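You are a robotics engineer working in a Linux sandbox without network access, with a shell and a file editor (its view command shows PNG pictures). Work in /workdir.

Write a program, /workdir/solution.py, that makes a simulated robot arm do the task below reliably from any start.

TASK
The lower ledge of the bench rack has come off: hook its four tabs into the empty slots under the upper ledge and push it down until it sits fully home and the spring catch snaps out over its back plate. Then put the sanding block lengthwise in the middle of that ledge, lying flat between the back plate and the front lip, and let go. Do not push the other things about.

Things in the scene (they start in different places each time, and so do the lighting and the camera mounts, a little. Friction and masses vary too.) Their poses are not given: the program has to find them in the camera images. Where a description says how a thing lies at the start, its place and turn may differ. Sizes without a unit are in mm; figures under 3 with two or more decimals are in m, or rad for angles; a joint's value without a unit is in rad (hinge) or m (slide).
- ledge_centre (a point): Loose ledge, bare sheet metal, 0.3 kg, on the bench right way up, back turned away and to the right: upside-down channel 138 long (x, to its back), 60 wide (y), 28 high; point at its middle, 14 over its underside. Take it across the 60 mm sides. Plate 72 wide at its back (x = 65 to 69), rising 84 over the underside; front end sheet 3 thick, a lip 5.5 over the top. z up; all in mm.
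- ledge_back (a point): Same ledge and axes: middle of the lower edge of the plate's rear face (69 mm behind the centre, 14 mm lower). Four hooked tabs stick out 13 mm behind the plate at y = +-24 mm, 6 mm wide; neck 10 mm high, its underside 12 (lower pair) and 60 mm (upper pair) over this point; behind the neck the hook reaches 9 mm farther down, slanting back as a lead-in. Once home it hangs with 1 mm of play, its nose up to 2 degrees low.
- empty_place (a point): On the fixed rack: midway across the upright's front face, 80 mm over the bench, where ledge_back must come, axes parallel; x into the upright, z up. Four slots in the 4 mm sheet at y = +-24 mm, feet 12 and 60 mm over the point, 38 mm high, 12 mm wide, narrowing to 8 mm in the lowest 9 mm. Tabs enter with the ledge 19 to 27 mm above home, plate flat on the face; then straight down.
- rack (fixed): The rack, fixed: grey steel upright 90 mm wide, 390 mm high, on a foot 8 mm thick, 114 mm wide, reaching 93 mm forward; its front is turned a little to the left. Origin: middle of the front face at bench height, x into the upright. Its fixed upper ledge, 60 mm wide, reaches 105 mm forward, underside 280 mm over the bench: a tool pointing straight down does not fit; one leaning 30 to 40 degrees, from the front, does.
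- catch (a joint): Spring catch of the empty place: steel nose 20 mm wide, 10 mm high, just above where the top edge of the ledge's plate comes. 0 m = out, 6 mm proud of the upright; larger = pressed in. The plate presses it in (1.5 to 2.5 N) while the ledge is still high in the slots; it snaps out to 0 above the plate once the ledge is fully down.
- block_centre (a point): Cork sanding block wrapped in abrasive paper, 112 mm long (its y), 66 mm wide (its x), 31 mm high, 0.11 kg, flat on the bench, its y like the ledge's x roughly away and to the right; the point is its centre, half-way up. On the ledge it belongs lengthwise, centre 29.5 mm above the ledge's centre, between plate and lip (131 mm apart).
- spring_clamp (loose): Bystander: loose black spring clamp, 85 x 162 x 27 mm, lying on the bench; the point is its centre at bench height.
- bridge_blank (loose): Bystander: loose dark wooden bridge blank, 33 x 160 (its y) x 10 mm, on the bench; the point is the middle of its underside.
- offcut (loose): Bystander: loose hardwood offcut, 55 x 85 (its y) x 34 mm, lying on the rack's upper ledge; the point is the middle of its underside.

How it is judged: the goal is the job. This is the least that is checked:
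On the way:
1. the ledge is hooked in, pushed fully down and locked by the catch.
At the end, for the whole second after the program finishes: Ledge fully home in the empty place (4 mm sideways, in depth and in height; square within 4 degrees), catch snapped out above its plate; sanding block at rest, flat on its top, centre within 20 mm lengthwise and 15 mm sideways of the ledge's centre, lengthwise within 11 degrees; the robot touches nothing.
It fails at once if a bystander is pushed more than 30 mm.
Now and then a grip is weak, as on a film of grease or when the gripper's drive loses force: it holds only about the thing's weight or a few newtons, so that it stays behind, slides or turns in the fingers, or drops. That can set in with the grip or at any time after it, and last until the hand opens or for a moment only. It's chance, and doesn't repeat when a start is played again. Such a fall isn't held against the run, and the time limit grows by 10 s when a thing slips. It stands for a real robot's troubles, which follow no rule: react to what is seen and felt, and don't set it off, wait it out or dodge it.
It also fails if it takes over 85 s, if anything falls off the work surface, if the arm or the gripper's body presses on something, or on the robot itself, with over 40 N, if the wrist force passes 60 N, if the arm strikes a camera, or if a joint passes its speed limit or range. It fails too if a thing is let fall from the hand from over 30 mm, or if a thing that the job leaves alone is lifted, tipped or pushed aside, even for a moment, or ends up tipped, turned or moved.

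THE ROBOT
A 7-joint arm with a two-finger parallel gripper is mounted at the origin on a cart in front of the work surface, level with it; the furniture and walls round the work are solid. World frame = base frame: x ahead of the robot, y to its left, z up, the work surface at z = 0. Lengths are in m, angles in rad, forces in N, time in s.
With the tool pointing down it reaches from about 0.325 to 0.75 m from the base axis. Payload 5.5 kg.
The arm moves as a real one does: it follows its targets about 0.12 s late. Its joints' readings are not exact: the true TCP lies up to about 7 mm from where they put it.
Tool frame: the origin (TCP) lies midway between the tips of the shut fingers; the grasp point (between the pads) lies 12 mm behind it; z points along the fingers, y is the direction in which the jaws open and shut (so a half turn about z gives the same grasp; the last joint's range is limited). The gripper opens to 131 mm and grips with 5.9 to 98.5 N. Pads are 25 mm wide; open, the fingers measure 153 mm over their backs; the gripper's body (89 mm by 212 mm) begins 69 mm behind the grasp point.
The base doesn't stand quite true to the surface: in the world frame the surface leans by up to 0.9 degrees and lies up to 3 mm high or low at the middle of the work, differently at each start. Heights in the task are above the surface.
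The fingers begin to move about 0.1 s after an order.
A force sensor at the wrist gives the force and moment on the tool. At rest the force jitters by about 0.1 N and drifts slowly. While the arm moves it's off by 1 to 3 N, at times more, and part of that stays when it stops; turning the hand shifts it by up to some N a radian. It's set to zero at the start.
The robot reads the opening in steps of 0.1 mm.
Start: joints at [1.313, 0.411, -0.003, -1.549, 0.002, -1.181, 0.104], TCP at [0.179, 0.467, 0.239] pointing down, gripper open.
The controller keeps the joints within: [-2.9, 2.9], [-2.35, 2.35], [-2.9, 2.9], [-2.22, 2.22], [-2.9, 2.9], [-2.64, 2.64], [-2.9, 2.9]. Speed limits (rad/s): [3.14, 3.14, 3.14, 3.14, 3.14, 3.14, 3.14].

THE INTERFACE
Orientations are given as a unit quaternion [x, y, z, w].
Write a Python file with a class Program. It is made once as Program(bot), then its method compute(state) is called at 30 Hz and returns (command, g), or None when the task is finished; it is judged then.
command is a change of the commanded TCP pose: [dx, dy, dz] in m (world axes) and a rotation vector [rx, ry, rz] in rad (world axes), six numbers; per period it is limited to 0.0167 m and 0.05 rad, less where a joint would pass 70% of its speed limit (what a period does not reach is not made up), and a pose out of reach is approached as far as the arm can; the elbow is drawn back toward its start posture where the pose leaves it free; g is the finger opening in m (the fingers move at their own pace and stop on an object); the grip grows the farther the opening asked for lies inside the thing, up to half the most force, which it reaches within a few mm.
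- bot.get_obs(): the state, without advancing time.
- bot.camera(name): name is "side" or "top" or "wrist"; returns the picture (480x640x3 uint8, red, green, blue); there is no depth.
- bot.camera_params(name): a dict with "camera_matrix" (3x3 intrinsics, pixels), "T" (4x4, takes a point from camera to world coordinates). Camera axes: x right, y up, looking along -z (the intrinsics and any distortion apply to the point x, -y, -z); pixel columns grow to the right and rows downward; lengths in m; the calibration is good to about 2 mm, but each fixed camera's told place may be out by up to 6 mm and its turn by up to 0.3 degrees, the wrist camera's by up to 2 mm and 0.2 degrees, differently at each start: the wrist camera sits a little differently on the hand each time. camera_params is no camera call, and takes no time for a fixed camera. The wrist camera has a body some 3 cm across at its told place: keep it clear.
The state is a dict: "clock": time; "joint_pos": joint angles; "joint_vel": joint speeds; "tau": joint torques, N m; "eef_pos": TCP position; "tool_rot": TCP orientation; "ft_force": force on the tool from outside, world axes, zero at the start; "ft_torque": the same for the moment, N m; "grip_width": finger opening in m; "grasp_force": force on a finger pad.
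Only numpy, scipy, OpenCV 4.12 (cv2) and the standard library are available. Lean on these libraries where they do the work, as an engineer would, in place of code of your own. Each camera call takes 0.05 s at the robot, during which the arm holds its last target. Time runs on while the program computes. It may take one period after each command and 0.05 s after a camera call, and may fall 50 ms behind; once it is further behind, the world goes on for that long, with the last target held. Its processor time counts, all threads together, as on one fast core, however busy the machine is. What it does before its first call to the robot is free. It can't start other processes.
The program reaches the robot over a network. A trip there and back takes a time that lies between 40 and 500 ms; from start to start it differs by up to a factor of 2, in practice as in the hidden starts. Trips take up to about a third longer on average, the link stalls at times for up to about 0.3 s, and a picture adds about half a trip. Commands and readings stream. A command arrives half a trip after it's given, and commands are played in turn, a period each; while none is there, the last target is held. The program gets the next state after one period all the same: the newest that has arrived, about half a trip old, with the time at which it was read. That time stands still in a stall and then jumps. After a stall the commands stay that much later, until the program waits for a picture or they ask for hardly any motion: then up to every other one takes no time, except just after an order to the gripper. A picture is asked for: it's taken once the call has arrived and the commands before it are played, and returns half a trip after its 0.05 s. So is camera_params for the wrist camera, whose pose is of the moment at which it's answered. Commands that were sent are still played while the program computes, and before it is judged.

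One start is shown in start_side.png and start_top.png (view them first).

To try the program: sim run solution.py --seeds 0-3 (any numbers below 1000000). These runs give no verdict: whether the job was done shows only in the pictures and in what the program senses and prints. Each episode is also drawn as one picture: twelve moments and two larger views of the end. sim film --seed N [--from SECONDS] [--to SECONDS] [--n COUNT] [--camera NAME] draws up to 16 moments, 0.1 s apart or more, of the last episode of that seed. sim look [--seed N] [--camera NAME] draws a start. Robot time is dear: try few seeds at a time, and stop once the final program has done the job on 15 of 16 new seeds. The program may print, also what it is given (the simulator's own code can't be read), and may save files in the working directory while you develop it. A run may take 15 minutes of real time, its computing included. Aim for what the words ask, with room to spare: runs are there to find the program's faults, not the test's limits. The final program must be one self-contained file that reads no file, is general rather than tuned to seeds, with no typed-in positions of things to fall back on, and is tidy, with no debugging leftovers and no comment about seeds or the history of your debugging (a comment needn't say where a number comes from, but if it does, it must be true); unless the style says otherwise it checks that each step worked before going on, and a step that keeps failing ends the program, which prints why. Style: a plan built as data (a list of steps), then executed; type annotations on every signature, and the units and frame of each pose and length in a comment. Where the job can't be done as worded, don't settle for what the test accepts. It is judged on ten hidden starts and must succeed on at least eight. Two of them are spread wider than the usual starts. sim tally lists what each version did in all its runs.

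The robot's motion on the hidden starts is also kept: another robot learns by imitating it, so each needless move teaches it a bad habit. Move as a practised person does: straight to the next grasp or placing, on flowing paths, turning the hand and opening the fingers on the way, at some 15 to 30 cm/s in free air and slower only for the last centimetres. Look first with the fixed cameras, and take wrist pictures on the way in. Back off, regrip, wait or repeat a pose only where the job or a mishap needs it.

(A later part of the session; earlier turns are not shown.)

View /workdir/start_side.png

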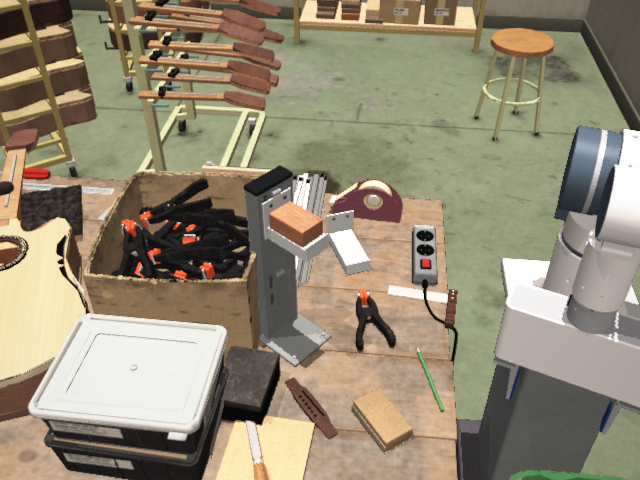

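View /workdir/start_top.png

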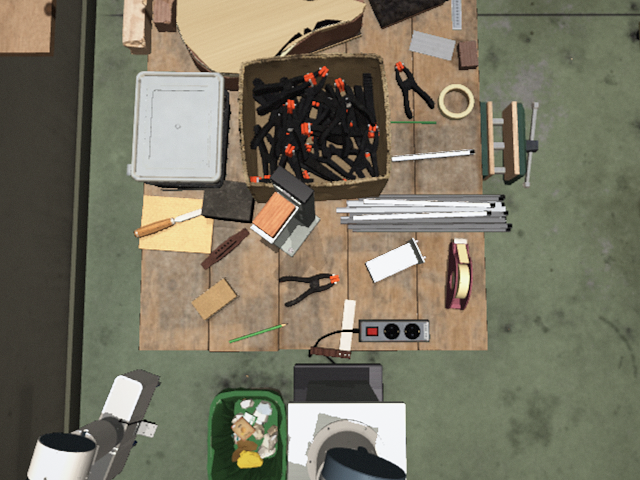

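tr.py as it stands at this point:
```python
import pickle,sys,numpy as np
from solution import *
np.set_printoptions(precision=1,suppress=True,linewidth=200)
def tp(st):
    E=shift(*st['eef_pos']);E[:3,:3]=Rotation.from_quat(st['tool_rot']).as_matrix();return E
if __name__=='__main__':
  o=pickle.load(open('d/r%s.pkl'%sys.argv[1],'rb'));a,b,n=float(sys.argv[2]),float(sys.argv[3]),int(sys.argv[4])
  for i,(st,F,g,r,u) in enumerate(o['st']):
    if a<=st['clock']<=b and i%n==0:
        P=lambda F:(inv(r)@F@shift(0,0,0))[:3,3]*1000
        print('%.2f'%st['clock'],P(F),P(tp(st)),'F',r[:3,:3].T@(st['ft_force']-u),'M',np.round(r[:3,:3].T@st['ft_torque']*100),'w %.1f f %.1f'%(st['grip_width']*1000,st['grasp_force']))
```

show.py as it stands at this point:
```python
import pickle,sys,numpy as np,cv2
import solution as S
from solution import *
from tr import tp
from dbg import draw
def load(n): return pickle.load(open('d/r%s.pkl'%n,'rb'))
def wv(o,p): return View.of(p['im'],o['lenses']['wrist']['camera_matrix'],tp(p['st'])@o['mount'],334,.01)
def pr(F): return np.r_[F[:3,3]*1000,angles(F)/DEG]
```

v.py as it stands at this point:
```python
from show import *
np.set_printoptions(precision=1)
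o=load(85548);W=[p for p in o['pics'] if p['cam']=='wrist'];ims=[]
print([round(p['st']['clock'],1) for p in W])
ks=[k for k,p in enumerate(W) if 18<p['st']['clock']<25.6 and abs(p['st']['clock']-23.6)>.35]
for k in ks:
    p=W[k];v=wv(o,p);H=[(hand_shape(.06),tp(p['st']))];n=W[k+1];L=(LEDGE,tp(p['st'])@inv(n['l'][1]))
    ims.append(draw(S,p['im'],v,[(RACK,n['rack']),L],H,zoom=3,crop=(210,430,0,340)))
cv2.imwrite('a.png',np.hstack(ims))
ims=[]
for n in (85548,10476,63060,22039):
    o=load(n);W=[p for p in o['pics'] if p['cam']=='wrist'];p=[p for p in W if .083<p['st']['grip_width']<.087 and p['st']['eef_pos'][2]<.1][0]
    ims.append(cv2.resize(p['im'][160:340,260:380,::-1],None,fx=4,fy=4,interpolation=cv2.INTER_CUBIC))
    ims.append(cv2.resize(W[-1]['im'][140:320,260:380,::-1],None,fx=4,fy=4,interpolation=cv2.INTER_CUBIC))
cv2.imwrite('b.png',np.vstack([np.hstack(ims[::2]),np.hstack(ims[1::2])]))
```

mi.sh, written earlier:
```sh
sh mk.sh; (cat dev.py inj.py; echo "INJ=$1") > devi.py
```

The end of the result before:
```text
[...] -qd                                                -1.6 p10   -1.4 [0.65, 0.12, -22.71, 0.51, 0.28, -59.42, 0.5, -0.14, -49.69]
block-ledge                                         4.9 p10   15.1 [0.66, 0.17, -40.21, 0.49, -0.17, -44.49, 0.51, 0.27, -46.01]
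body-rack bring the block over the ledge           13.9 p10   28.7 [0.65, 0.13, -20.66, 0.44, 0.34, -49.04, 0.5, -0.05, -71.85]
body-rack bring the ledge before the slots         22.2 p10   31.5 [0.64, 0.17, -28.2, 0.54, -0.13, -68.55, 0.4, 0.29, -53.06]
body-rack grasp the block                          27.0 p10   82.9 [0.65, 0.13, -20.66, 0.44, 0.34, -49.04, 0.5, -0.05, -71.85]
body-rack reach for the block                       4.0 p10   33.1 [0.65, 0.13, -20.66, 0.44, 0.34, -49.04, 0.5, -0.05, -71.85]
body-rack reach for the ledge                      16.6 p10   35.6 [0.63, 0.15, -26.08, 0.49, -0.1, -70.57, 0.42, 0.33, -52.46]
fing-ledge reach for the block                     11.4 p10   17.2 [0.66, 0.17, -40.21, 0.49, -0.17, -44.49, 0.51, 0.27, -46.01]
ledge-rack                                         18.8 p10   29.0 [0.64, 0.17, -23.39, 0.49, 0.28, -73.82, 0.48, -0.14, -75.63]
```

```bash
cd /workdir; sh mi.sh "{49010:[('ledge',1,999,0,1,.05)],63060:[('ledge','P[0]>-93 and abs(P[1])<9',999,0,0,.05)],22039:[('block',1,999,0,1,.02)],23556:[('ledge',28,9,0,1,.05)]}"; sim run devi.py --seeds 6,7,8,10 | grep -v ' inj '
```

```text
seed 6: ran (29.7 s, 1.36 s of it while the program computed)
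  peaks (forces smoothed over 0.04 s; joint_speed as a share of its limit): {'wrist_N': 35.07, 'joint_speed': 0.42}
  printed:
    d/r22039.pkl
    0.1 survey the bench
       rack 0.57
       ledge 0.73 [414.5 379.3  13.3] -50.0
       block 0.64 [536.1 -99.   14.2] -48.0
    0.9 reach for the ledge
       see the ledge 0.90 [ 6.2 -6.1  4.5 -0.4  0.  -0.1]
    3.6 grasp the ledge
       grasp 0.059955 48.85479772270841
    5.1 bring the ledge before the slots
       load [60.3 60.6 62.  61.9 63.6]
       see the ledge where it was gripped 0.80 [-4.6 -0.9  3.  -0.3 -0.5  1.3]
       see the slots 0.75 [-2.8 -4.8 -0.4 -0.7  0.1 -0.2]
    7.6 hook the tabs in
       hook [-3.4  0.6 21.7]
    10.1 push the ledge home
       see the ledge where it was gripped 0.66 [-1.7 -1.2  1.   0.1  3.6 -0.2]
       see the slots 0.73 [-0.5 -0.3 -0.2 -0.2 -0.1 -0.1]
       home [-3.7 -1.1  2.1] [0.  3.6 0.2]
    11.9 let go of the ledge
    12.3 reach for the block
       see the block 0.64 [-6.5 -3.7 -2.2 -0.1  0.2 -0.3]
    14.8 grasp the block
       grasp 0.064365 63.42233671852313
    16.4 bring the block over the ledge
       INJECT 16.4 ('block', 1, 999, 0, 1, 0.02)
    Could not bring the block over the ledge: the block slipped out.
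    17.3 sort out the mishap
       again [64.2 64.8 64.4 43.  23.5 22.9 26.3 33.2 32.1 31.  30.2 31.1 26.5 17.1 57.1 19.3 27.9 60.6 14.2 26.1 60.7 11.5 11.7]
          0.65 0.54 [ 522.8 -109.7   12.2] -48.0 -1.0
    19.1 reach for the block
       see the block 0.60 [-0.2  0.4  1.   0.2 -2.3 -0. ]
    20.8 grasp the block
       grasp 0.063945 50.548153306895074
    22.4 bring the block over the ledge
       see the block where it was gripped 0.42 [ 1.  -0.2  0.  -0.  -0.   0.1]
       see the ledge 0.88 [ 0.7  0.7  0.8  0.  -0.1 -0. ]
    25.2 lay the block down
       lay -2.51868943706812
    26.7 let go of the block
    27.0 withdraw and inspect
       see the block on the ledge 0.64 [-2.2  0.4  0.7 -0.3 -0.4  0.2]
    Done: the ledge is home and the block lies on it.
seed 7: ran (28.67 s, 1.48 s of it while the program computed)
  peaks (forces smoothed over 0.04 s; joint_speed as a share of its limit): {'wrist_N': 18.65, 'joint_speed': 0.4}
  printed:
    d/r23556.pkl
    0.1 survey the bench
       rack 0.56
       ledge 0.70 [451.8 337.6  15.5] -45.0
       block 0.66 [ 520.5 -108.4   14.6] -48.0
    0.9 reach for the ledge
       see the ledge 0.90 [ 9.5 -8.3 -0.2 -0.  -0.3 -0.4]
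    3.6 grasp the ledge
       grasp 0.06006 48.72569299536072
    5.1 bring the ledge before the slots
       load [70.9 70.3 70.8 71.1 70.9]
       INJECT 6.0 ('ledge', 28, 9, 0, 1, 0.05)
    Could not bring the ledge before the slots: the grip on the ledge has gone weak.
    6.7 sort out the mishap
       in hand [69.4 69.2 69.  67.9 59.7 58.5] [-19.2   0.   -3.9] 0.0
    7.4 bring the ledge before the slots
       see the ledge where it was gripped 0.80 [-0.2 -0.   0.1  0.2 -0.1  0.3]
       see the slots 0.68 [-2.3 -1.2 -1.1 -0.7 -0.1  0.1]
    8.9 hook the tabs in
       hook [-1.5  0.9 21.9]
    11.8 push the ledge home
       see the ledge where it was gripped 0.78 [ 0.1 -0.2  1.7 -0.4 -2.9 -0.1]
       see the slots 0.71 [-2.1  0.4  2.1 -0.2 -0.1 -0. ]
       home [ 0.3 -1.2  1.6] [ 0.3 -2.8 -0.1]
    14.5 let go of the ledge
    14.9 reach for the block
       see the block 0.66 [-8.  -4.  -5.4 -0.   0.1 -0.5]
    17.5 grasp the block
       grasp 0.06384000000000001 55.19667273361449
    19.1 bring the block over the ledge
       see the block where it was gripped 0.33 [ 0.3  0.9  0.1 -0.1 -0.   0.2]
    Could not bring the block over the ledge: the wrist camera does not find the block where it was gripped.
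    22.3 sort out the mishap
       in hand [72.8 72.8 72.5 66.1 65.5 60.1] [-18.8   0.6  -9.8] 0.0
    22.9 bring the block over the ledge
       see the block where it was gripped 0.81 [-0.1  0.1  0.1 -0.  -0.   0.1]
       see the ledge 0.83 [ 0.7 -1.8  0.9  0.1 -0.  -0.2]
    24.2 lay the block down
       lay -0.3333866496791985
    25.7 let go of the block
    25.9 withdraw and inspect
       see the block on the ledge 0.63 [ 0.4  0.1 -0.1  0.  -0.5  0.5]
    Done: the ledge is home and the block lies on it.
seed 8: ran (57.63 s, 3.71 s of it while the program computed)
  peaks (forces smoothed over 0.04 s; joint_speed as a share of its limit): {'wrist_N': 48.91, 'joint_speed': 0.37}
  printed:
    d/r49010.pkl
    0.1 survey the bench
       rack 0.60
       ledge 0.78 [ 525.8 -164.4   16.4] -58.0
       block 0.68 [479.8 286.3  15.9] -63.0
    0.9 reach for the ledge
       see the ledge 0.84 [ 1.3 -3.7 -2.9 -0.3 -0.3  0. ]
    4.7 grasp the ledge
       grasp 0.05985 49.04033660888672
    6.3 bring the ledge before the slots
       INJECT 6.3 ('ledge', 1, 999, 0, 1, 0.05)
       load [36.5 10.3 28.6 18.6 28.8]
    Could not bring the ledge before the slots: the ledge feels too light.
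    7.3 sort out the mishap
       in hand [75.  74.9 71.6 71.1 51.6 48.2] [-22.    0.6  11.7] 43.0
    Could not sort out the mishap: the hand ran into something.
    12.2 sort out the mishap
       again [26.1 28.3 26.8 31.2 43.2 42.5 45.5 47.  54.2 54.8 49.2 50.2 39.7 23.7 24.7 32.6 26.4 17.9 51.2  7.2 30.4 24.6 21.9 19.7]
          0.55 0.41 [ 486.7 -143.6   81.4] -58.0 90.0
       again [32.  34.1 36.6 30.1 34.7 37.9 73.6 46.8 53.8 77.9 58.5 78.  69.3 69.4 45.8 63.8 30.6 32.6 47.4 41.5 53.8 23. ]
          0.78 0.38 [ 487.1 -130.3   82. ] -61.0 90.0
    18.2 reach for the ledge
       see the ledge 0.77 [ 0.   2.  -2.2 -0.3  2.1 -0.3]
    22.8 grasp the ledge
       grasp 0.059745 49.20822238570054
    Could not grasp the ledge: the ledge is not lying flat.
    24.6 sort out the mishap
       in hand [78.  77.8 75.6 65.8 64.1 49.4] [-17.7   0.2  16.2] 91.0
    Could not sort out the mishap: the hand ran into something.
    28.7 sort out the mishap
       in hand [72.9 62.3 59.  58.1 51.1 45. ] [-15.5   0.4  14.7] 86.0
       again [75.1 84.4 84.2 31.8 30.6 30.8 34.2 17.1 45.7 41.2 42.8 21.5 43.7 25.3 25.3 70.6 27.5 41.5 41.6 24.3 47.2 19.4 50.2 80.9 22.8 23.8]
          0.84 0.79 [ 518.3 -161.2   12.8] -58.0 -1.0
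    35.4 reach for the ledge
       see the ledge 0.86 [ 0.1 -0.5 -0.  -0.3 -0.2 -0.1]
    37.0 grasp the ledge
       grasp 0.05985 49.061105847358704
    38.5 bring the ledge before the slots
       load [73.2 65.2 60.2 62.1 56.4]
       see the ledge where it was gripped 0.81 [ 0.8 -0.1  0.2 -0.6  0.6  0.8]
       see the slots 0.68 [ 1.9  0.4 -5.2 -0.4 -0.   0.2]
    41.6 hook the tabs in
       hook [-1.4 -0.9 21.9]
    44.2 push the ledge home
       see the ledge where it was gripped 0.87 [ 0.1 -0.2  1.2 -0.2 -1.8 -0.2]
       see the slots 0.70 [-1.3 -0.8  1.6 -0.1 -0.1 -0. ]
       home [ 0.7  0.3 -1. ] [-0.1 -1.7 -0.1]
    46.6 let go of the ledge
    47.0 reach for the block
       see the block 0.58 [ 3.7  5.5 -5.9  0.1  0.1 -0.4]
    49.0 grasp the block
       grasp 0.063945 49.12785530090332
    50.6 bring the block over the ledge
       see the block where it was gripped 0.42 [-1.7  0.5  0.1 -0.   0.  -0. ]
       see the ledge 0.88 [ 0.2 -2.2 -2.4  0.   0.2 -0.1]
    52.8 lay the block down
       lay -3.2737282158744203
    54.6 let go of the block
    54.9 withdraw and inspect
       see the block on the ledge 0.64 [-2.6 -0.2  2.4  0.1  0.6  0.8]
    Done: the ledge is home and the block lies on it.
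seed 10: ran (24.18 s, 0.74 s of it while the program computed)
  peaks (forces smoothed over 0.04 s; joint_speed as a share of its limit): {'wrist_N': 15.5, 'joint_speed': 0.37}
  printed:
    d/r63060.pkl
    0.1 survey the bench
       rack 0.55
       ledge 0.76 [512.8 -62.6  13.2] -45.0
       block 0.62 [415.9 333.5  14. ] -55.0
    0.9 reach for the ledge
       see the ledge 0.80 [  6.8 -10.8  -0.3  -0.4   0.1   0. ]
    4.0 grasp the ledge
       grasp 0.05985 49.07784461975098
    5.6 bring the ledge before the slots
       load [75.9 66.8 60.7 61.3 58.4]
       see the ledge where it was gripped 0.82 [-0.2  0.7 -0.7 -0.4  0.3  0.9]
       see the slots 0.70 [ 1.5  0.2 -4.4 -0.6 -0.1  0.2]
    8.2 hook the tabs in
       INJECT 10.3 ('ledge', 'P[0]>-93 and abs(P[1])<9', 999, 0, 0, 0.05)
       hook [-1.   0.7 22.6]
    10.8 push the ledge home
       see the ledge where it was gripped 0.80 [-2.  -0.2  3.  -0.1 -2.3 -0.2]
       see the slots 0.69 [-1.5 -0.7  1.8 -0.  -0.1 -0. ]
       home [-0.3 -0.9  0.9] [-0.2 -2.2  0.1]
    13.1 let go of the ledge
    13.4 reach for the block
       see the block 0.58 [ 1.2  4.9  2.6  0.   0.1 -0.3]
    15.6 grasp the block
       grasp 0.06384000000000001 49.09619987010956
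    17.2 bring the block over the ledge
       see the block where it was gripped 0.40 [-1.   0.8  0.2 -0.   0.  -0.1]
       see the ledge 0.86 [-0.1 -1.7  0.   0.1 -0.1 -0.2]
    19.4 lay the block down
       lay -2.5311741275388995
    21.2 let go of the block
    21.5 withdraw and inspect
       see the block on the ledge 0.63 [-1.4 -0.1  1.2 -0.1 -0.6  0.7]
    Done: the ledge is home and the block lies on it.
seed 6 drawn, picture: /workdir/pics/film_31_6.png
seed 7 drawn, picture: /workdir/pics/film_31_7.png
seed 8 drawn, picture: /workdir/pics/film_31_8.png
seed 10 drawn, picture: /workdir/pics/film_31_10.png
4 run
```

```bash
cd /workdir; python3 tr.py 22039 9 12.4 4; echo; python3 tr.py 49010 8.2 12.2 5; echo;python3 tr.py 49010 25.3 28.7 5; cat > v.py <<'E'
from show import *
np.set_printoptions(precision=1)
ims=[]
for n in (22039,23556,49010,63060):
    o=load(n);W=[p for p in o['pics'] if p['cam']=='wrist'];k=[k for k,p in enumerate(W) if .083<p['st']['grip_width']<.087 and p['st']['eef_pos'][2]<.1][0];p=W[k];v=wv(o,p)
    f=locate(BLOCK,p['b'][0],spread(8,8,3,.6,.6,2),v,[])
    ims.append(draw(S,p['im'],v,[(BLOCK,f.frame)],zoom=4,crop=(260,380,135,335)))
o=load(22039);W=[p for p in o['pics'] if p['cam']=='wrist'];r=[]
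for k in (1,2):
    p=W[k];v=wv(o,p);n=W[k+1]
    r.append(draw(S,p['im'],v,[(RACK,n['rack']),(LEDGE,tp(p['st'])@inv(n['l'][1]))],[(hand_shape(.06),tp(p['st']))],zoom=3,crop=(160,480,0,340)))
cv2.imwrite('a.png',np.vstack([np.hstack(ims),np.hstack(r)]))
E
python3 v.py
```

View /workdir/a.png

```text
9.03 [-96.7   1.3 113.3] [-99.6   1.8 113.6] F [-0.1  1.2  1.3] M [15. 93. 45.] w 59.9 f 25.5
9.16 [-95.1   1.3 113.3] [-98.6   1.9 113.3] F [-0.8  1.3  1.1] M [ 18. 102.  34.] w 59.9 f 23.3
9.29 [-93.5   1.3 113.3] [-97.3   1.7 113.1] F [-1.3  1.6  2.1] M [25. 89. 45.] w 59.7 f 49.3
9.43 [-91.9   1.3 113.3] [-95.8   1.7 112.9] F [-1.6  1.5  3.4] M [19. 62. 40.] w 59.7 f 49.2
9.56 [-90.3   1.3 113.3] [-94.4   1.8 112.8] F [-2.8  1.   4.4] M [12. 59. 34.] w 59.7 f 49.2
9.69 [-89.    1.3 113.3] [-93.    2.  112.6] F [-1.4  2.2  1. ] M [ 39. 122.  62.] w 59.7 f 49.3
9.82 [-88.    1.3 113.3] [-92.1   2.1 112. ] F [-2.5  2.7  0.2] M [ 49. 150.  71.] w 59.7 f 49.3
9.96 [-87.1   1.3 113.3] [-90.9   2.  112.1] F [-3.4  2.9 -0.5] M [ 57. 167.  71.] w 59.7 f 49.3
10.09 [-90.2   1.3 113.3] [-90.2   1.8 112.4] F [-8.   3.3 -1.2] M [ 59. 254.  86.] w 59.7 f 49.3
10.22 [-90.2   1.3 112. ] [-90.    1.7 112.2] F [-10.9   2.4  -1.2] M [ 45. 301.  80.] w 59.7 f 49.3
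10.36 [-90.2   1.3 108.3] [-90.2   1.7 112.7] F [-7.8  3.1 -1.7] M [ 55. 257.  88.] w 59.7 f 49.3
10.49 [-90.2   1.3 104.6] [-90.1   1.8 112.7] F [-8.   2.9  0.3] M [ 45. 222.  81.] w 59.7 f 49.3
10.62 [-90.2   1.3 102.4] [-89.6   2.  110. ] F [-9.2  1.4  2.7] M [ 29. 186.  58.] w 59.7 f 49.3
10.76 [-90.2   1.3 100.7] [-89.4   2.3 106.6] F [-9.5 -0.1  4.6] M [  1. 143.  32.] w 59.7 f 49.3
10.89 [-90.2   1.3  99.1] [-89.    2.4 104.6] F [-8.   0.1  3.8] M [  1. 122.  41.] w 59.7 f 49.3
11.03 [-90.2   1.3  97.5] [-88.9   2.6 103.2] F [-6.9  0.3  4.4] M [ 4. 84. 49.] w 59.7 f 49.3
11.17 [-90.2   1.3  95.9] [-88.7   2.5 101.8] F [-4.6  1.1  4.2] M [ 9. 61. 58.] w 59.7 f 49.3
11.29 [-90.2   1.3  94.3] [-88.5   2.3 100.6] F [-0.4  3.2  5.1] M [ 41. -33. 109.] w 59.7 f 49.3
11.43 [-90.2   1.3  92.7] [-88.4   2.   99.4] F [5.3 5.6 6.3] M [  71. -163.  158.] w 59.7 f 49.3
11.56 [-90.2   1.3  91.1] [-88.2   2.   98. ] F [6.5 5.8 6.2] M [  70. -179.  159.] w 59.7 f 49.3
11.69 [-90.2   1.3  97.1] [-88.2   1.9  96.2] F [4.6 5.4 7. ] M [  64. -137.  136.] w 59.7 f 49.3
12.16 [-88.    1.2  95.8] [-88.    1.2  96. ] F [6.8 9.1 0.8] M [170. -67. 227.] w 59.7 f 49.3
12.28 [-88.    1.2  95.8] [-88.2   0.7  95.8] F [-0.5  6.7  2.3] M [78. 88. 43.] w 60.7 f 0.6

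8.60 [  10.  -277.6   88. ] [  10.1 -278.2   84.7] F [-1.2  2.5 -1.1] M [32. 79.  7.] w 60.1 f 49.0
8.77 [  10.4 -278.   106.1] [  10.1 -278.4   84.8] F [-1.   2.8 -1.6] M [36. 78.  9.] w 60.1 f 49.0
8.94 [  19.7 -283.2  124.7] [   9.3 -283.4   89.9] F [-0.2  2.  -4.6] M [29. 95. -2.] w 60.1 f 49.0
9.10 [  42.9 -295.7  128.1] [  11.3 -284.2  112.3] F [-0.3  1.7 -2.9] M [35. 92. -3.] w 60.0 f 49.0
9.27 [  62.8 -306.3  123.2] [  26.7 -285.6  128.5] F [-3.5  4.9 -3.8] M [ 57. 128.  10.] w 60.1 f 49.0
9.43 [  68.  -309.   107.6] [  49.7 -304.6  130.9] F [-3.3  1.6 -0. ] M [-11.  53. -17.] w 60.0 f 49.0
9.60 [  68.1 -308.9   95.3] [  68.7 -312.3  128.7] F [-0.2  1.3 16.6] M [ -88. -131.  -17.] w 60.1 f 49.0
9.77 [  68.1 -308.9   93.3] [  73.  -312.2  114.2] F [-1.8 -0.6 14.9] M [-135.  -92.  -45.] w 60.2 f 49.0
9.93 [  68.1 -308.9   92.7] [  74.2 -310.7  105.4] F [-1.4  0.1 12.9] M [-108.  -85.  -31.] w 60.2 f 49.0
10.10 [  68.2 -309.    88.5] [  73.8 -310.4  103.1] F [-1.9 -0.9 12.7] M [-115.  -67.  -37.] w 60.2 f 49.0
10.27 [  67.9 -308.9   82. ] [  74.4 -310.4  102.7] F [-1.6 -1.2 16.7] M [-147. -113.  -48.] w 60.2 f 49.0
10.43 [  63.9 -307.3   75.1] [  74.5 -310.3   97.6] F [-1.6 -1.2 14.7] M [-133.  -92.  -45.] w 60.2 f 49.0
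10.60 [  56.1 -304.2   67.7] [  73.2 -310.    90. ] F [-1.5  0.4 10.9] M [-89. -48. -29.] w 60.1 f 49.0
10.78 [  48.5 -301.2   59.5] [  67.6 -308.8   81.1] F [-1.1  2.2  2.3] M [-1. 38. -5.] w 60.0 f 49.0
10.93 [  41.8 -298.6   50.4] [  56.7 -304.1   69.1] F [-3.3  1.9 -1. ] M [25. 78. -3.] w 60.0 f 49.0
11.10 [  36.  -296.3   40.5] [  47.8 -300.6   58.1] F [-1.8  2.8 -0.8] M [27. 70. -0.] w 60.0 f 49.0
11.27 [  31.2 -294.4   30.1] [  40.8 -298.1   48.1] F [-2.2  3.6  1.7] M [16. 52. -0.] w 60.0 f 49.0
11.43 [  27.6 -293.    19.9] [  35.3 -296.    37.9] F [-2.3  2.9  2.9] M [10. 29.  2.] w 60.0 f 49.0
11.60 [  25.9 -292.4   14.8] [  30.7 -294.2   27.2] F [-1.6  3.4  4.7] M [10.  9.  5.] w 60.0 f 49.0
11.78 [  25.7 -292.3   14.3] [  29.4 -293.6   20.5] F [-7.7  3.5 33.1] M [-159. -252.  -18.] w 60.0 f 49.0
11.93 [  29.2 -293.5   22.7] [  30.  -293.7   19.8] F [-10.4   3.5  47.4] M [-255. -401.  -32.] w 60.0 f 22.4
12.10 [  29.2 -293.5   22.7] [  31.3 -290.2   19.5] F [ 1.8 10.1 33.7] M [ -98. -471.  111.] w 72.5 f 24.1

25.81 [  12.1 -299.1   97.2] [  12.1 -299.1   96.5] F [-1.   2.9  4.6] M [ 4. 12.  5.] w 59.7 f 49.2
25.98 [  12.1 -299.2  108.6] [  12.1 -299.1   96.5] F [-0.9  2.9  4.5] M [ 4. 11.  5.] w 59.7 f 49.2
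26.14 [  13.9 -299.9  133.5] [  11.9 -299.2   96.6] F [0.8 4.2 1.9] M [45. -3. 24.] w 59.7 f 49.2
26.31 [  29.4 -304.7  147.3] [   7.8 -304.2  109. ] F [-1.7  1.2 -5.2] M [ 39. 122.  -9.] w 59.7 f 49.2
26.48 [  56.9 -313.   148.6] [  14.7 -301.5  136.8] F [-2.4  2.3 -3.2] M [ 36. 117.  -8.] w 59.7 f 49.2
26.65 [  85.7 -321.7  148.7] [  37.8 -309.   150.3] F [-1.1  2.1 -2.2] M [33. 92. -2.] w 59.7 f 49.2
26.81 [ 114.2 -330.2  148.7] [  62.9 -320.   149.4] F [-1.3  3.6 -3.8] M [ 45. 109.   1.] w 59.7 f 49.2
26.98 [ 135.1 -336.5  143.3] [  91.4 -329.3  149.2] F [-1.6  1.9 -4.1] M [ 44. 108.  -1.] w 59.7 f 49.2
27.14 [ 140.  -337.8  127.3] [ 118.9 -338.   148.6] F [ 0.1  2.7 -4.3] M [ 41. 102.   1.] w 59.7 f 49.2
27.31 [ 140.1 -337.8  115.7] [ 137.2 -341.8  144.2] F [ 0.6  2.4 -3. ] M [32. 81.  1.] w 59.7 f 49.2
27.48 [ 140.1 -337.8  114. ] [ 142.2 -334.8  125.1] F [0.4 8.  2. ] M [129. -29.  92.] w 59.7 f 49.2
27.64 [ 140.1 -337.8  113.3] [ 144.7 -331.   118. ] F [ 1.4 11.5  6.7] M [ 202. -127.  166.] w 59.7 f 49.1
27.81 [ 140.2 -337.8  109.2] [ 144.9 -330.7  117.3] F [ 2.2 11.3  6.8] M [ 194. -155.  171.] w 59.7 f 49.1
27.98 [ 139.8 -337.7  102.9] [ 144.4 -330.6  115.4] F [ 0.3 12.2  5. ] M [248. -69. 174.] w 59.9 f 17.1
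28.14 [ 134.8 -335.7   98.4] [ 144.9 -329.8  110.7] F [ 1.3 12.1  1.6] M [280. -62. 194.] w 60.0 f 18.9
28.31 [ 129.9 -332.1   98.9] [ 145.7 -330.4  107.5] F [-18.9  11.7  42.1] M [ 157. -165.  106.] w 60.1 f 27.0
28.48 [ 144.5 -329.7  110.1] [ 138.8 -327.9  102.7] F [-11.2   8.8  30.1] M [ 119. -208.   81.] w 60.2 f 30.2
28.64 [ 144.5 -329.7  110.1] [ 136.9 -326.5  101.7] F [-9.2  7.2  6.3] M [128. 148.  72.] w 60.1 f 24.0
```

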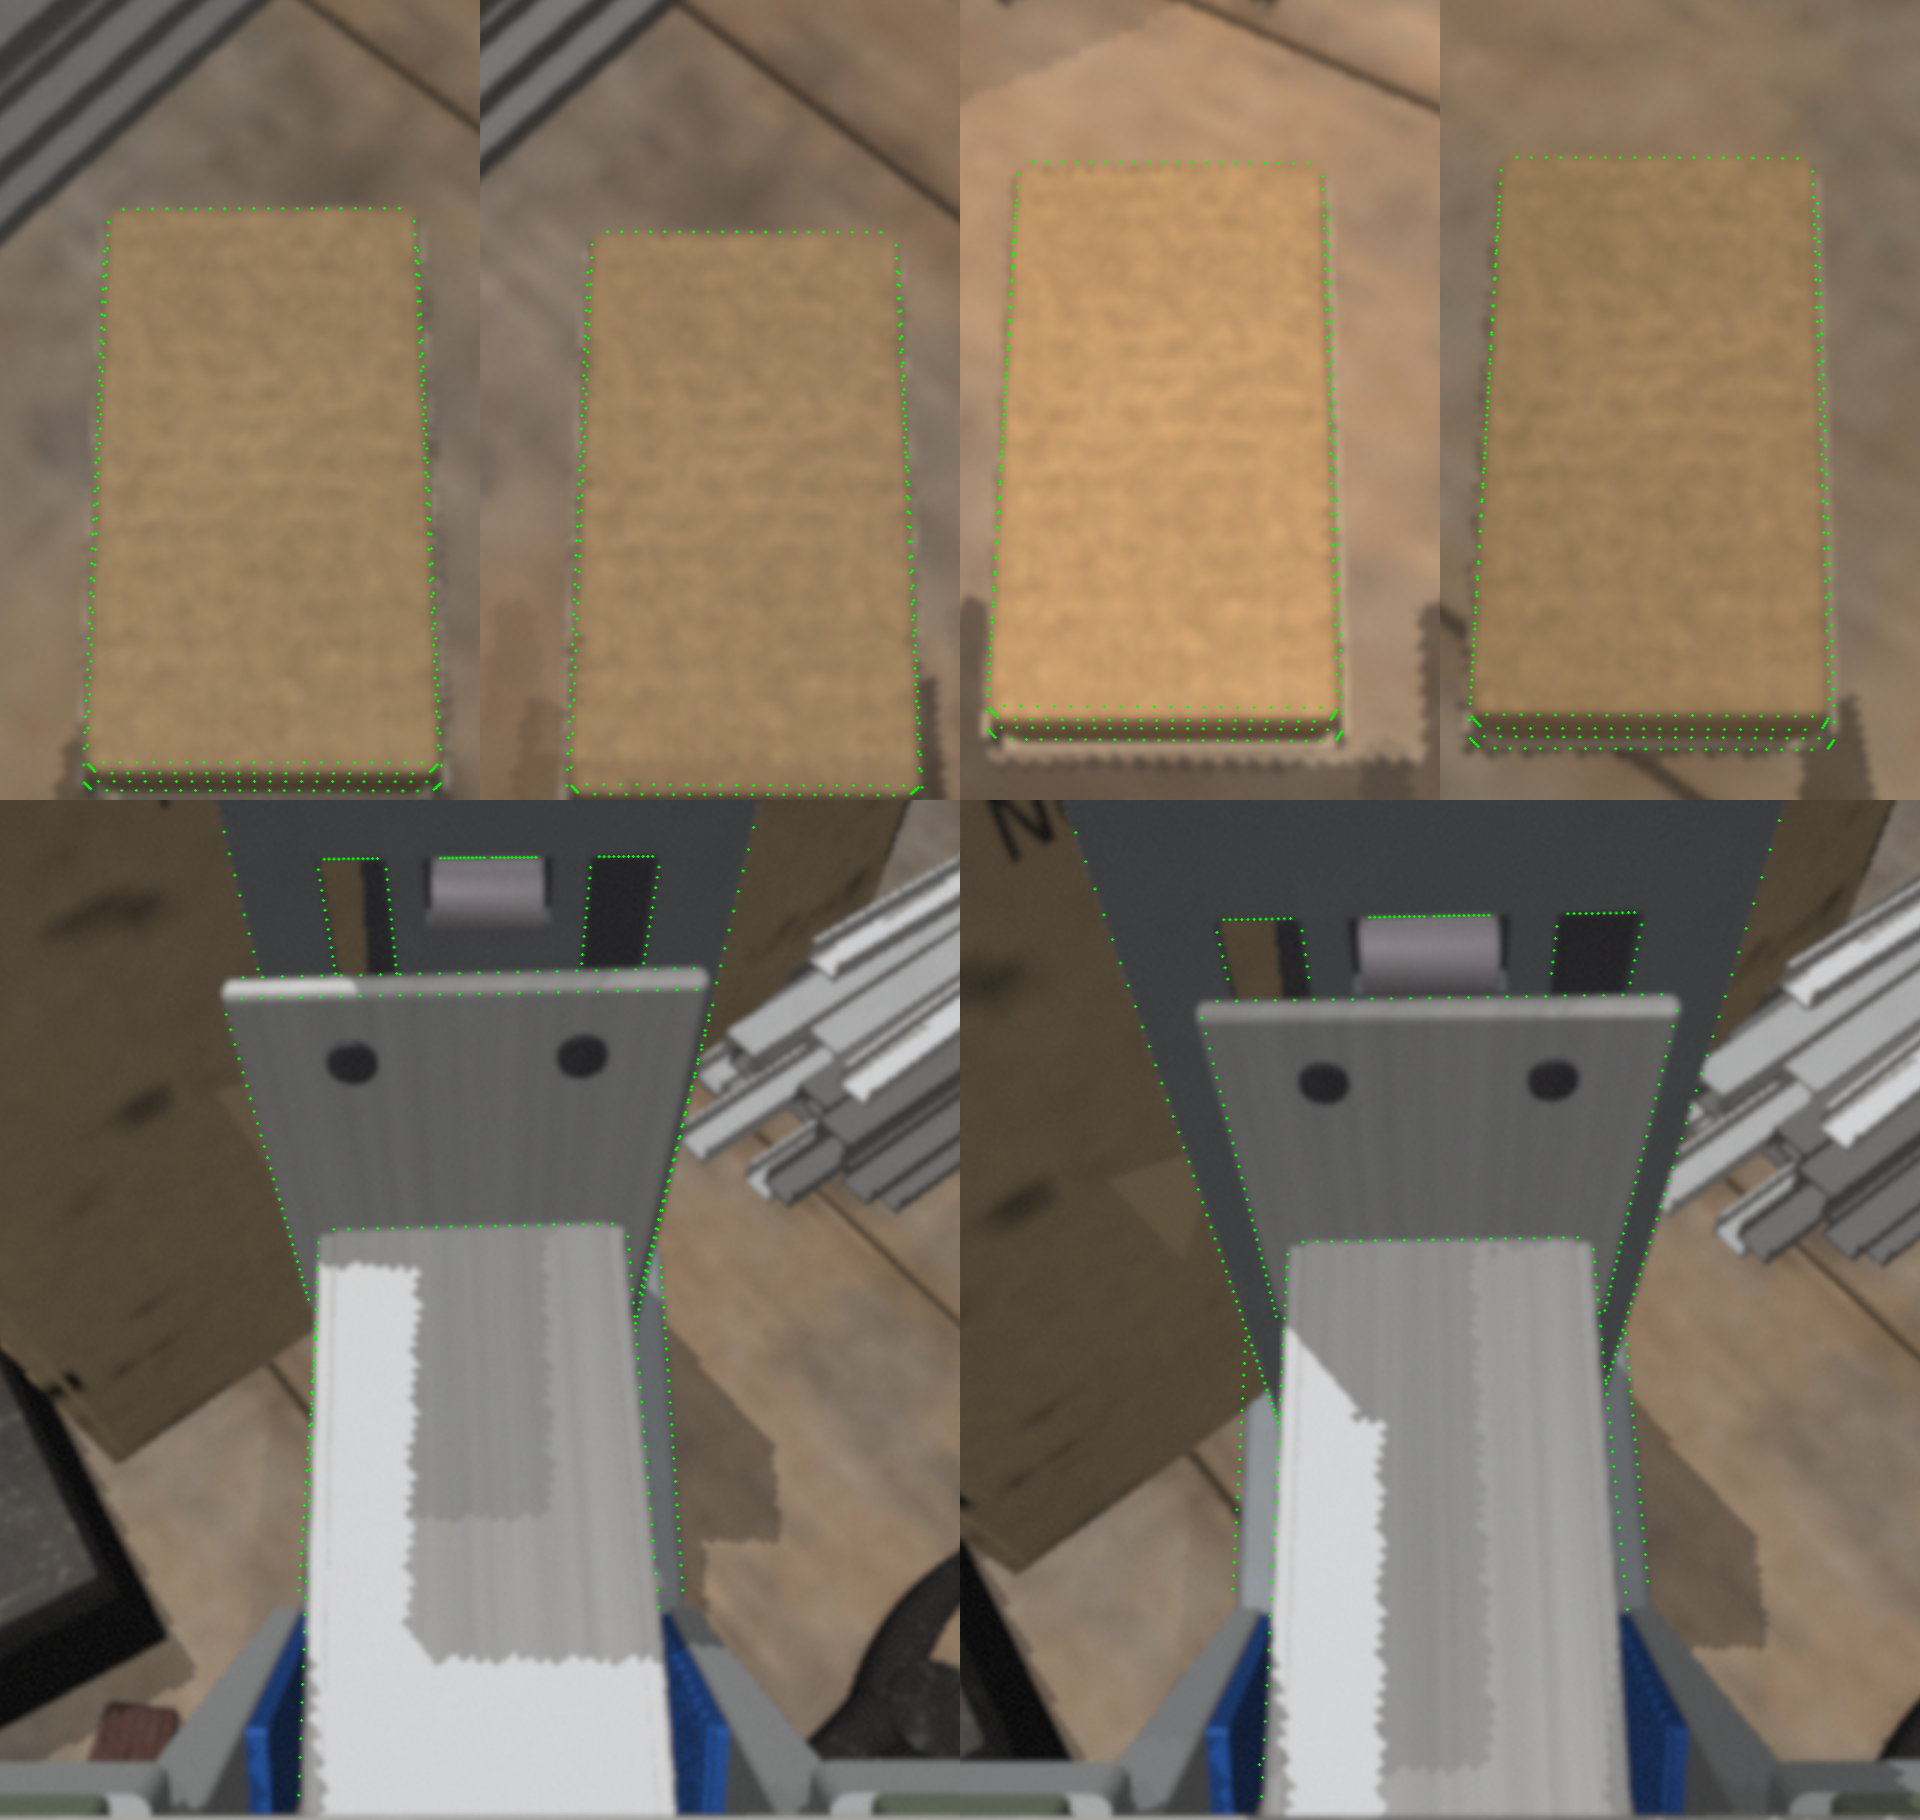

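```bash
cd /workdir; cat > v.py <<'E'
from show import *
import glob
np.set_printoptions(precision=1,linewidth=220,suppress=True)
A=[];B=[];C=[]
for f in sorted(glob.glob('d/r*.pkl')):
    o=load(f[3:-4]);W=[p for p in o['pics'] if p['cam']=='wrist'];rack=o['st'][-1][3]
    for k,p in enumerate(W):
        E=tp(p['st']);v=wv(o,p);w=p['st']['grip_width'];H=[(hand_shape(w),E),(RACK,rack)];x,y,z=(inv(rack)@E)[:3,3]
        if .083<w<.087 and k==len(W)-1 and z>.15:
            L=locate(LEDGE,p['l'][0],spread(2,2,2,.4,.6,.5),v,H+[(BLOCK,p['l'][0]@ON_LEDGE)]);A.append((v,H,L.frame@ON_LEDGE))
        elif .083<w<.087 and z<.1 and (inv(p['b'][0])@E)[0,3]<-.033: B.append((v,H,p['b'][0],rack))
        elif abs(w-.064)<.001 and abs(y)<.02: C.append((v,H,E@inv(p['b'][1])))
print(len(A),len(B),len(C))
for name,sh in [('now',BLOCK)]+[((l,w,lo),Shape([(-l,l,-w,w,lo,15.5)])) for lo in (-15.5,0) for l,w in ((55,30.5),(55,31),(55.5,30.5),(56,31),(54.5,30))]:
    a=[locate(sh,g,spread(5,5,3,1,1,3),v,H) for v,H,g in A];b=[locate(sh,g,spread(8,8,3,.6,.6,2),v,H) for v,H,g,_ in B];c=[locate(sh,g,spread(3,.8,3,.3,.6,.4),v,H) for v,H,g in C]
    print(name,np.array([(inv(g[2])@f.frame)[2,3]*1e3 for f,g in zip(a,A)]),'%.2f'%np.mean([f.support for f in a]),np.array([(inv(g[3])@f.frame)[2,3]*1e3-15.5 for f,g in zip(b,B)]),'%.2f'%np.mean([f.support for f in b]),'%.2f'%np.min([f.support for f in c]))
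E
OMP_NUM_THREADS=1 python3 v.py
```

```text
9 6 14
now [1.  1.5 1.  1.3 0.4 1.4 0.9 2.  1. ] 0.62 [-8.6 -7.8 -9.2  0.1 -4.  -0.5] 0.61 0.49
(55, 30.5, -15.5) [3.4 1.6 1.5 1.4 1.6 1.2 0.8 2.4 1.2] 0.70 [-6.8 -5.9 -7.2 -0.4 -1.3 -1.1] 0.73 0.48
(55, 31, -15.5) [-0.7 -0.9 -0.  -1.2 -1.4 -0.8 -0.2  0.8 -0.3] 0.75 [-8.2 -7.4 -8.8  2.8 -3.4 -3. ] 0.71 0.51
(55.5, 30.5, -15.5) [ 3.5  3.1  0.6  0.6  1.   3.3 -1.5  1.2 -0.1] 0.67 [-7.9 -7.4 -6.1 -0.5  0.3 -0.1] 0.70 0.47
(56, 31, -15.5) [ 0.2 -1.8 -1.9 -2.2 -1.6  0.2 -1.6 -1.1 -2.2] 0.71 [-10.7  -9.9 -10.8  -3.2  -3.5  -3.7] 0.70 0.51
(54.5, 30, -15.5) [ 6.5  0.4  3.6  4.2  4.1 -1.6  1.5  4.5  3. ] 0.66 [-4.3 -3.8 -3.   2.8  2.3  1.3] 0.70 0.39
(55, 30.5, 0) [1.6 1.5 1.5 2.9 2.7 2.5 4.1 2.1 1.4] 0.67 [-6.6 -5.6 -6.2 -0.4 -0.2 -0.7] 0.67 0.48
(55, 31, 0) [-0.6 -0.6 -0.6 -0.7 -1.3 -0.8 -0.5  0.3 -0.7] 0.71 [-10.4 -10.   -9.4   2.8  -1.9  -2.8] 0.67 0.51
(55.5, 30.5, 0) [4.2 1.9 3.6 3.9 2.2 1.5 3.3 1.2 0.4] 0.66 [-6.1 -4.7 -6.1 -0.5 -1.  -0.1] 0.67 0.47
(56, 31, 0) [-0.1 -2.   1.5 -2.1 -0.3 -1.  -1.9  2.1 -2.1] 0.68 [-10.5  -9.5  -9.3  -3.2  -3.8  -4.1] 0.65 0.51
(54.5, 30, 0) [6.1 4.  4.1 5.8 5.3 4.9 6.8 4.2 3.7] 0.64 [-2.1 -3.4 -3.   2.8  2.7  3.7] 0.66 0.39
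```

```bash
cd /workdir; python3 tr.py 22039 14.7 16.9 4; echo; python3 tr.py 22039 21.6 22.6 4; echo; python3 tr.py 23556 17.4 19.6 4; cat > v.py <<'E'
from show import *
import glob
np.set_printoptions(precision=1,linewidth=220,suppress=True)
SB=Shape([(-55,55,-31,31,-15.5,15.5)])
for f in sorted(glob.glob('d/r*.pkl')):
    o=load(f[3:-4]);W=[p for p in o['pics'] if p['cam']=='wrist'];rack=o['st'][-1][3]
    print(f,'rack',pr(rack),'fixed',pr(W[0]['rack']))
    for k,p in enumerate(W[:-1]):
        E=tp(p['st']);v=wv(o,p);w=p['st']['grip_width'];H=[(hand_shape(w),E),(RACK,rack)];x,y,z=(inv(rack)@E)[:3,3]
        if k==0: print('   ledge',pr(W[1]['l'][0])[:3]-[0,0,14])
        if .083<w<.087 and z<.1:
            b=locate(SB,p['b'][0],spread(8,8,3,.6,.6,2),v,H);print('   block',pr(b.frame)-[0,0,15.5,0,0,0],'was',pr(W[k+1]['b'][0])[2]-15.5,'fixed',pr(p['b'][0])[2]-15.5,(inv(b.frame)@E)[0,3])
E
python3 v.py
```

```text
14.96 [  -5.3 -244.9   81.1] [  -5.6 -245.7   80.4] F [-0.5 -0.1  3.2] M [ 5. 66.  4.] w 84.0 f 0.0
15.09 [  -3.1 -245.8   74.8] [  -5.6 -246.7   79.9] F [-0.1  0.   3.3] M [ 7. 64.  5.] w 84.0 f 0.0
15.22 [   2.6 -247.9   59. ] [  -5.2 -246.9   79. ] F [-0.2  0.4  3.7] M [ 6. 63.  6.] w 84.0 f 0.0
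15.36 [   8.9 -250.2   40.3] [  -3.1 -248.3   72.3] F [-0.7 -0.3  4.2] M [ 3. 63.  2.] w 84.0 f 0.0
15.50 [  12.5 -251.5   25.7] [   3.  -250.3   54.7] F [-0.  -0.5  3.4] M [ 5. 65.  3.] w 84.0 f 0.0
15.62 [  13.3 -251.6   15.4] [   8.7 -253.7   36.7] F [-0.   0.   2.7] M [ 5. 65.  5.] w 84.0 f 0.0
15.76 [  13.3 -251.5    7.9] [  12.3 -255.7   21.8] F [ 0.1 -0.3  2.4] M [ 7. 66.  2.] w 84.0 f 0.0
15.89 [  13.4 -251.4    4.8] [  13.1 -255.3   11.7] F [ 0.1 -0.4  2.5] M [ 5. 65.  5.] w 84.0 f 0.0
16.03 [  13.4 -251.4    4.5] [  13.  -254.2    4.8] F [-0.9  0.   5.3] M [-11.  43.   2.] w 84.0 f 1.5
16.16 [  13.4 -251.4    4.5] [  13.5 -254.3    3.9] F [-13.8   1.1  24.5] M [-90.  78. -54.] w 84.0 f 10.6
16.29 [  13.4 -251.4    4.5] [  13.6 -254.4    3.7] F [-19.8   1.3  33.3] M [-118.   90.  -81.] w 83.7 f 15.1
16.43 [  13.4 -251.4    4.5] [  14.8 -257.5    3.8] F [-3.7 -1.3 25.3] M [-116. -135.  -43.] w 64.4 f 63.4
16.56 [  13.4 -251.5    6.1] [  15.3 -256.5    3.8] F [-10.5  -0.4  35.4] M [-129. -118.  -50.] w 64.4 f 49.0
16.70 [  13.3 -251.6   13.9] [  15.3 -256.5    3.8] F [-8.2 -1.  32.7] M [-127. -132.  -50.] w 64.4 f 49.0
16.82 [  13.1 -251.8   30.1] [  15.  -256.2    4. ] F [ 4.3 -2.3 11.1] M [ -72. -123.  -12.] w 64.6 f 49.0

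21.69 [  11.3 -257.8    9.5] [   8.7 -259.4   28.2] F [0.  0.3 3.4] M [ 4. 64.  4.] w 84.0 f 0.0
21.83 [  11.3 -257.7    5.1] [  10.8 -258.8   16.8] F [0.  0.5 3.4] M [ 5. 64.  5.] w 84.0 f 0.0
21.96 [  11.3 -257.7    4.3] [  10.8 -257.6    9.3] F [-0.7  0.5  2.8] M [ 7. 67.  4.] w 84.0 f 0.0
22.09 [  11.3 -257.7    4.3] [  10.8 -257.5    4.8] F [-2.3  0.4  6.5] M [-11.  53.  -1.] w 84.0 f 2.0
22.23 [  11.3 -257.7    4.3] [  11.1 -257.5    4.5] F [-5.8  0.8 10.8] M [-24.  82. -20.] w 84.0 f 3.7
22.36 [  11.3 -257.7    4.3] [  11.3 -259.5    4.5] F [-1.6 -5.   6.8] M [-100.   43.  -53.] w 67.7 f 2.1
22.49 [  11.3 -257.7    5.1] [  11.9 -257.6    4.6] F [-3.2 -1.8  9.9] M [-65.  41. -32.] w 63.9 f 50.2

17.65 [ -14.  -284.8   83.9] [ -14.2 -285.7   83.8] F [-0.1  0.   3.9] M [15. 68.  0.] w 84.0 f 0.0
17.78 [ -12.4 -285.9   77.4] [ -14.2 -286.4   83.4] F [-0.2  0.1  3.6] M [14. 70. -1.] w 84.0 f 0.0
17.92 [  -8.4 -288.5   61.3] [ -14.  -286.5   82.7] F [-0.4  0.5  4.1] M [16. 67.  1.] w 84.0 f 0.0
18.05 [  -3.7 -291.5   41.8] [ -12.8 -288.1   76.3] F [-0.  -0.1  5.3] M [12. 66. -3.] w 84.0 f 0.0
18.18 [  -0.9 -293.3   26.5] [  -8.6 -290.    60.1] F [-0.2  0.3  3.8] M [16. 67. -0.] w 84.0 f 0.0
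18.32 [  -0.3 -293.7   15.9] [  -4.3 -294.3   40.1] F [-0.6 -0.6  3.5] M [16. 69. -2.] w 84.0 f 0.0
18.45 [  -0.3 -293.8    8.1] [  -1.4 -296.7   24.4] F [-0.5 -0.6  3.6] M [14. 69. -1.] w 84.0 f 0.0
18.58 [  -0.3 -293.8    4.5] [  -0.5 -296.2   14.4] F [-0.2 -0.5  3.8] M [15. 68. -2.] w 84.0 f 0.0
18.72 [  -0.3 -293.8    4. ] [  -0.6 -295.4    6.8] F [-0.4 -0.1  3.7] M [17. 69. -0.] w 84.0 f 0.0
18.85 [  -0.3 -293.8    4. ] [  -0.4 -295.5    3.4] F [-2.7  0.2  8.8] M [25. 61.  4.] w 84.0 f 2.4
18.98 [  -0.3 -293.8    4. ] [   0.  -295.4    3.1] F [-8.3  0.9 14.9] M [41. 84. 20.] w 83.7 f 5.5
19.12 [  -0.3 -293.8    4.1] [   1.8 -293.9    3.1] F [-0.5  1.  13.7] M [ 27. -39.  14.] w 63.8 f 55.2
19.25 [  -0.3 -293.8    5.7] [   1.9 -294.6    3.1] F [-5.4  3.8 21.5] M [ 82. -57.  43.] w 63.8 f 54.9
19.38 [  -0.3 -293.7   13.5] [   1.9 -294.6    3.1] F [-3.7  3.4 19. ] M [ 79. -59.  42.] w 63.8 f 54.7
19.51 [  -0.3 -293.7   29.7] [   1.3 -295.     3.4] F [2.8 1.7 5.2] M [ 54. -18.  21.] w 63.8 f 49.6
d/r10476.pkl rack [650.3 133.   -2.9 -28.3   0.5  -1.2] fixed [658.9 147.3  -3.8 -28.1   0.6  -0.4]
   ledge [500.7 -78.   -0.1]
   block [449.6 303.2  -5.9 -69.7   0.1   0.1] was -6.819582738535365 fixed 0.17532326975032042 -0.01640196111077749
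d/r22039.pkl rack [655.2 119.    1.8 -37.4   0.6  -0.8] fixed [661.5 129.7   2.4 -37.2   0.6   0. ]
   ledge [413.8 370.6   3.8]
   block [ 527.5 -104.5   -3.1  -47.5   -0.2   -0.2] was 1.4822092233724504 fixed -1.3024041279428236 -0.04013271786592493
   block [ 522.6 -109.1   -2.2  -47.5   -0.3   -0.7] was -2.2968493229283578 fixed -3.270495323501775 -0.04518427454824814
d/r23556.pkl rack [656.  146.6   3.4 -32.5   0.    0.1] fixed [659.1 157.4   2.3 -32.5   0.2   1. ]
   ledge [452.8 325.    1.2]
   block [ 512.6 -116.9   -5.9  -47.9   -0.1    0.1] was -6.259021549817275 fixed -0.901088080060374 -0.037128950936980765
d/r37720.pkl rack [624.6 134.2  -1.5 -25.2  -0.2   0.4] fixed [633.4 150.2  -0.6 -25.9  -0.    1.1]
   ledge [433.  365.6   1.2]
   block [ 476.3 -141.2   -0.7  -51.8   -0.1    0. ] was -1.6817612830228494 fixed -0.29293788272414645 -0.028310156725836866
d/r4617.pkl rack [644.9 129.6  -0.8 -32.1  -0.6   0.1] fixed [646.4 135.1   1.7 -32.1  -0.5   0.6]
   ledge [395.1 403.8  -4.8]
   block [531.3 -88.2  -1.6 -52.4  -0.3   0.1] was -2.8951776201755948 fixed -0.817931670858508 -0.01871261731649221
   block [528.7 -91.7  -8.4 -47.3  -1.5   1.6] was -9.151323068034376 fixed -9.6521230625135 -0.017601521745848447
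d/r49010.pkl rack [660.5 106.6  -2.1 -35.8   0.3  -0.8] fixed [662.7 110.4   1.4 -36.    0.4  -0.3]
   ledge [ 523.4 -167.5   -0.5]
   block [483.2 283.7  -5.  -62.3  -0.5   0. ] was -5.520128330906294 fixed 0.3977118331132683 -0.048740539164998445
d/r63060.pkl rack [653.9 143.5  -1.6 -24.9   0.8  -0.5] fixed [656.9 156.5   0.9 -25.2   1.    0.2]
   ledge [510.  -75.   -1.1]
   block [418.5 322.   -1.4 -55.1  -0.1  -0.1] was 1.172373261917926 fixed -1.455453595393239 -0.04938754291806699
d/r68632.pkl rack [650.7 114.8  -0.1 -28.6   0.3  -0.9] fixed [650.4 126.3  -0.  -28.4   0.4  -0.2]
   ledge [ 506. -106.    1.]
   block [431.7 399.9  -2.9 -49.7   0.2  -0.3] was 0.5524732424850747 fixed -0.6147875658748934 -0.03101880536615281
d/r85548.pkl rack [657.9 127.3  -1.2 -31.6   0.3   0. ] fixed [658.7 137.3   0.3 -31.7   0.4   0.7]
   ledge [493.3 279.2   0.1]
   block [ 518.6 -149.3   -6.3  -76.9    0.1    0.3] was -8.79753906050732 fixed -0.7667769320152242 -0.018062740550065626
```

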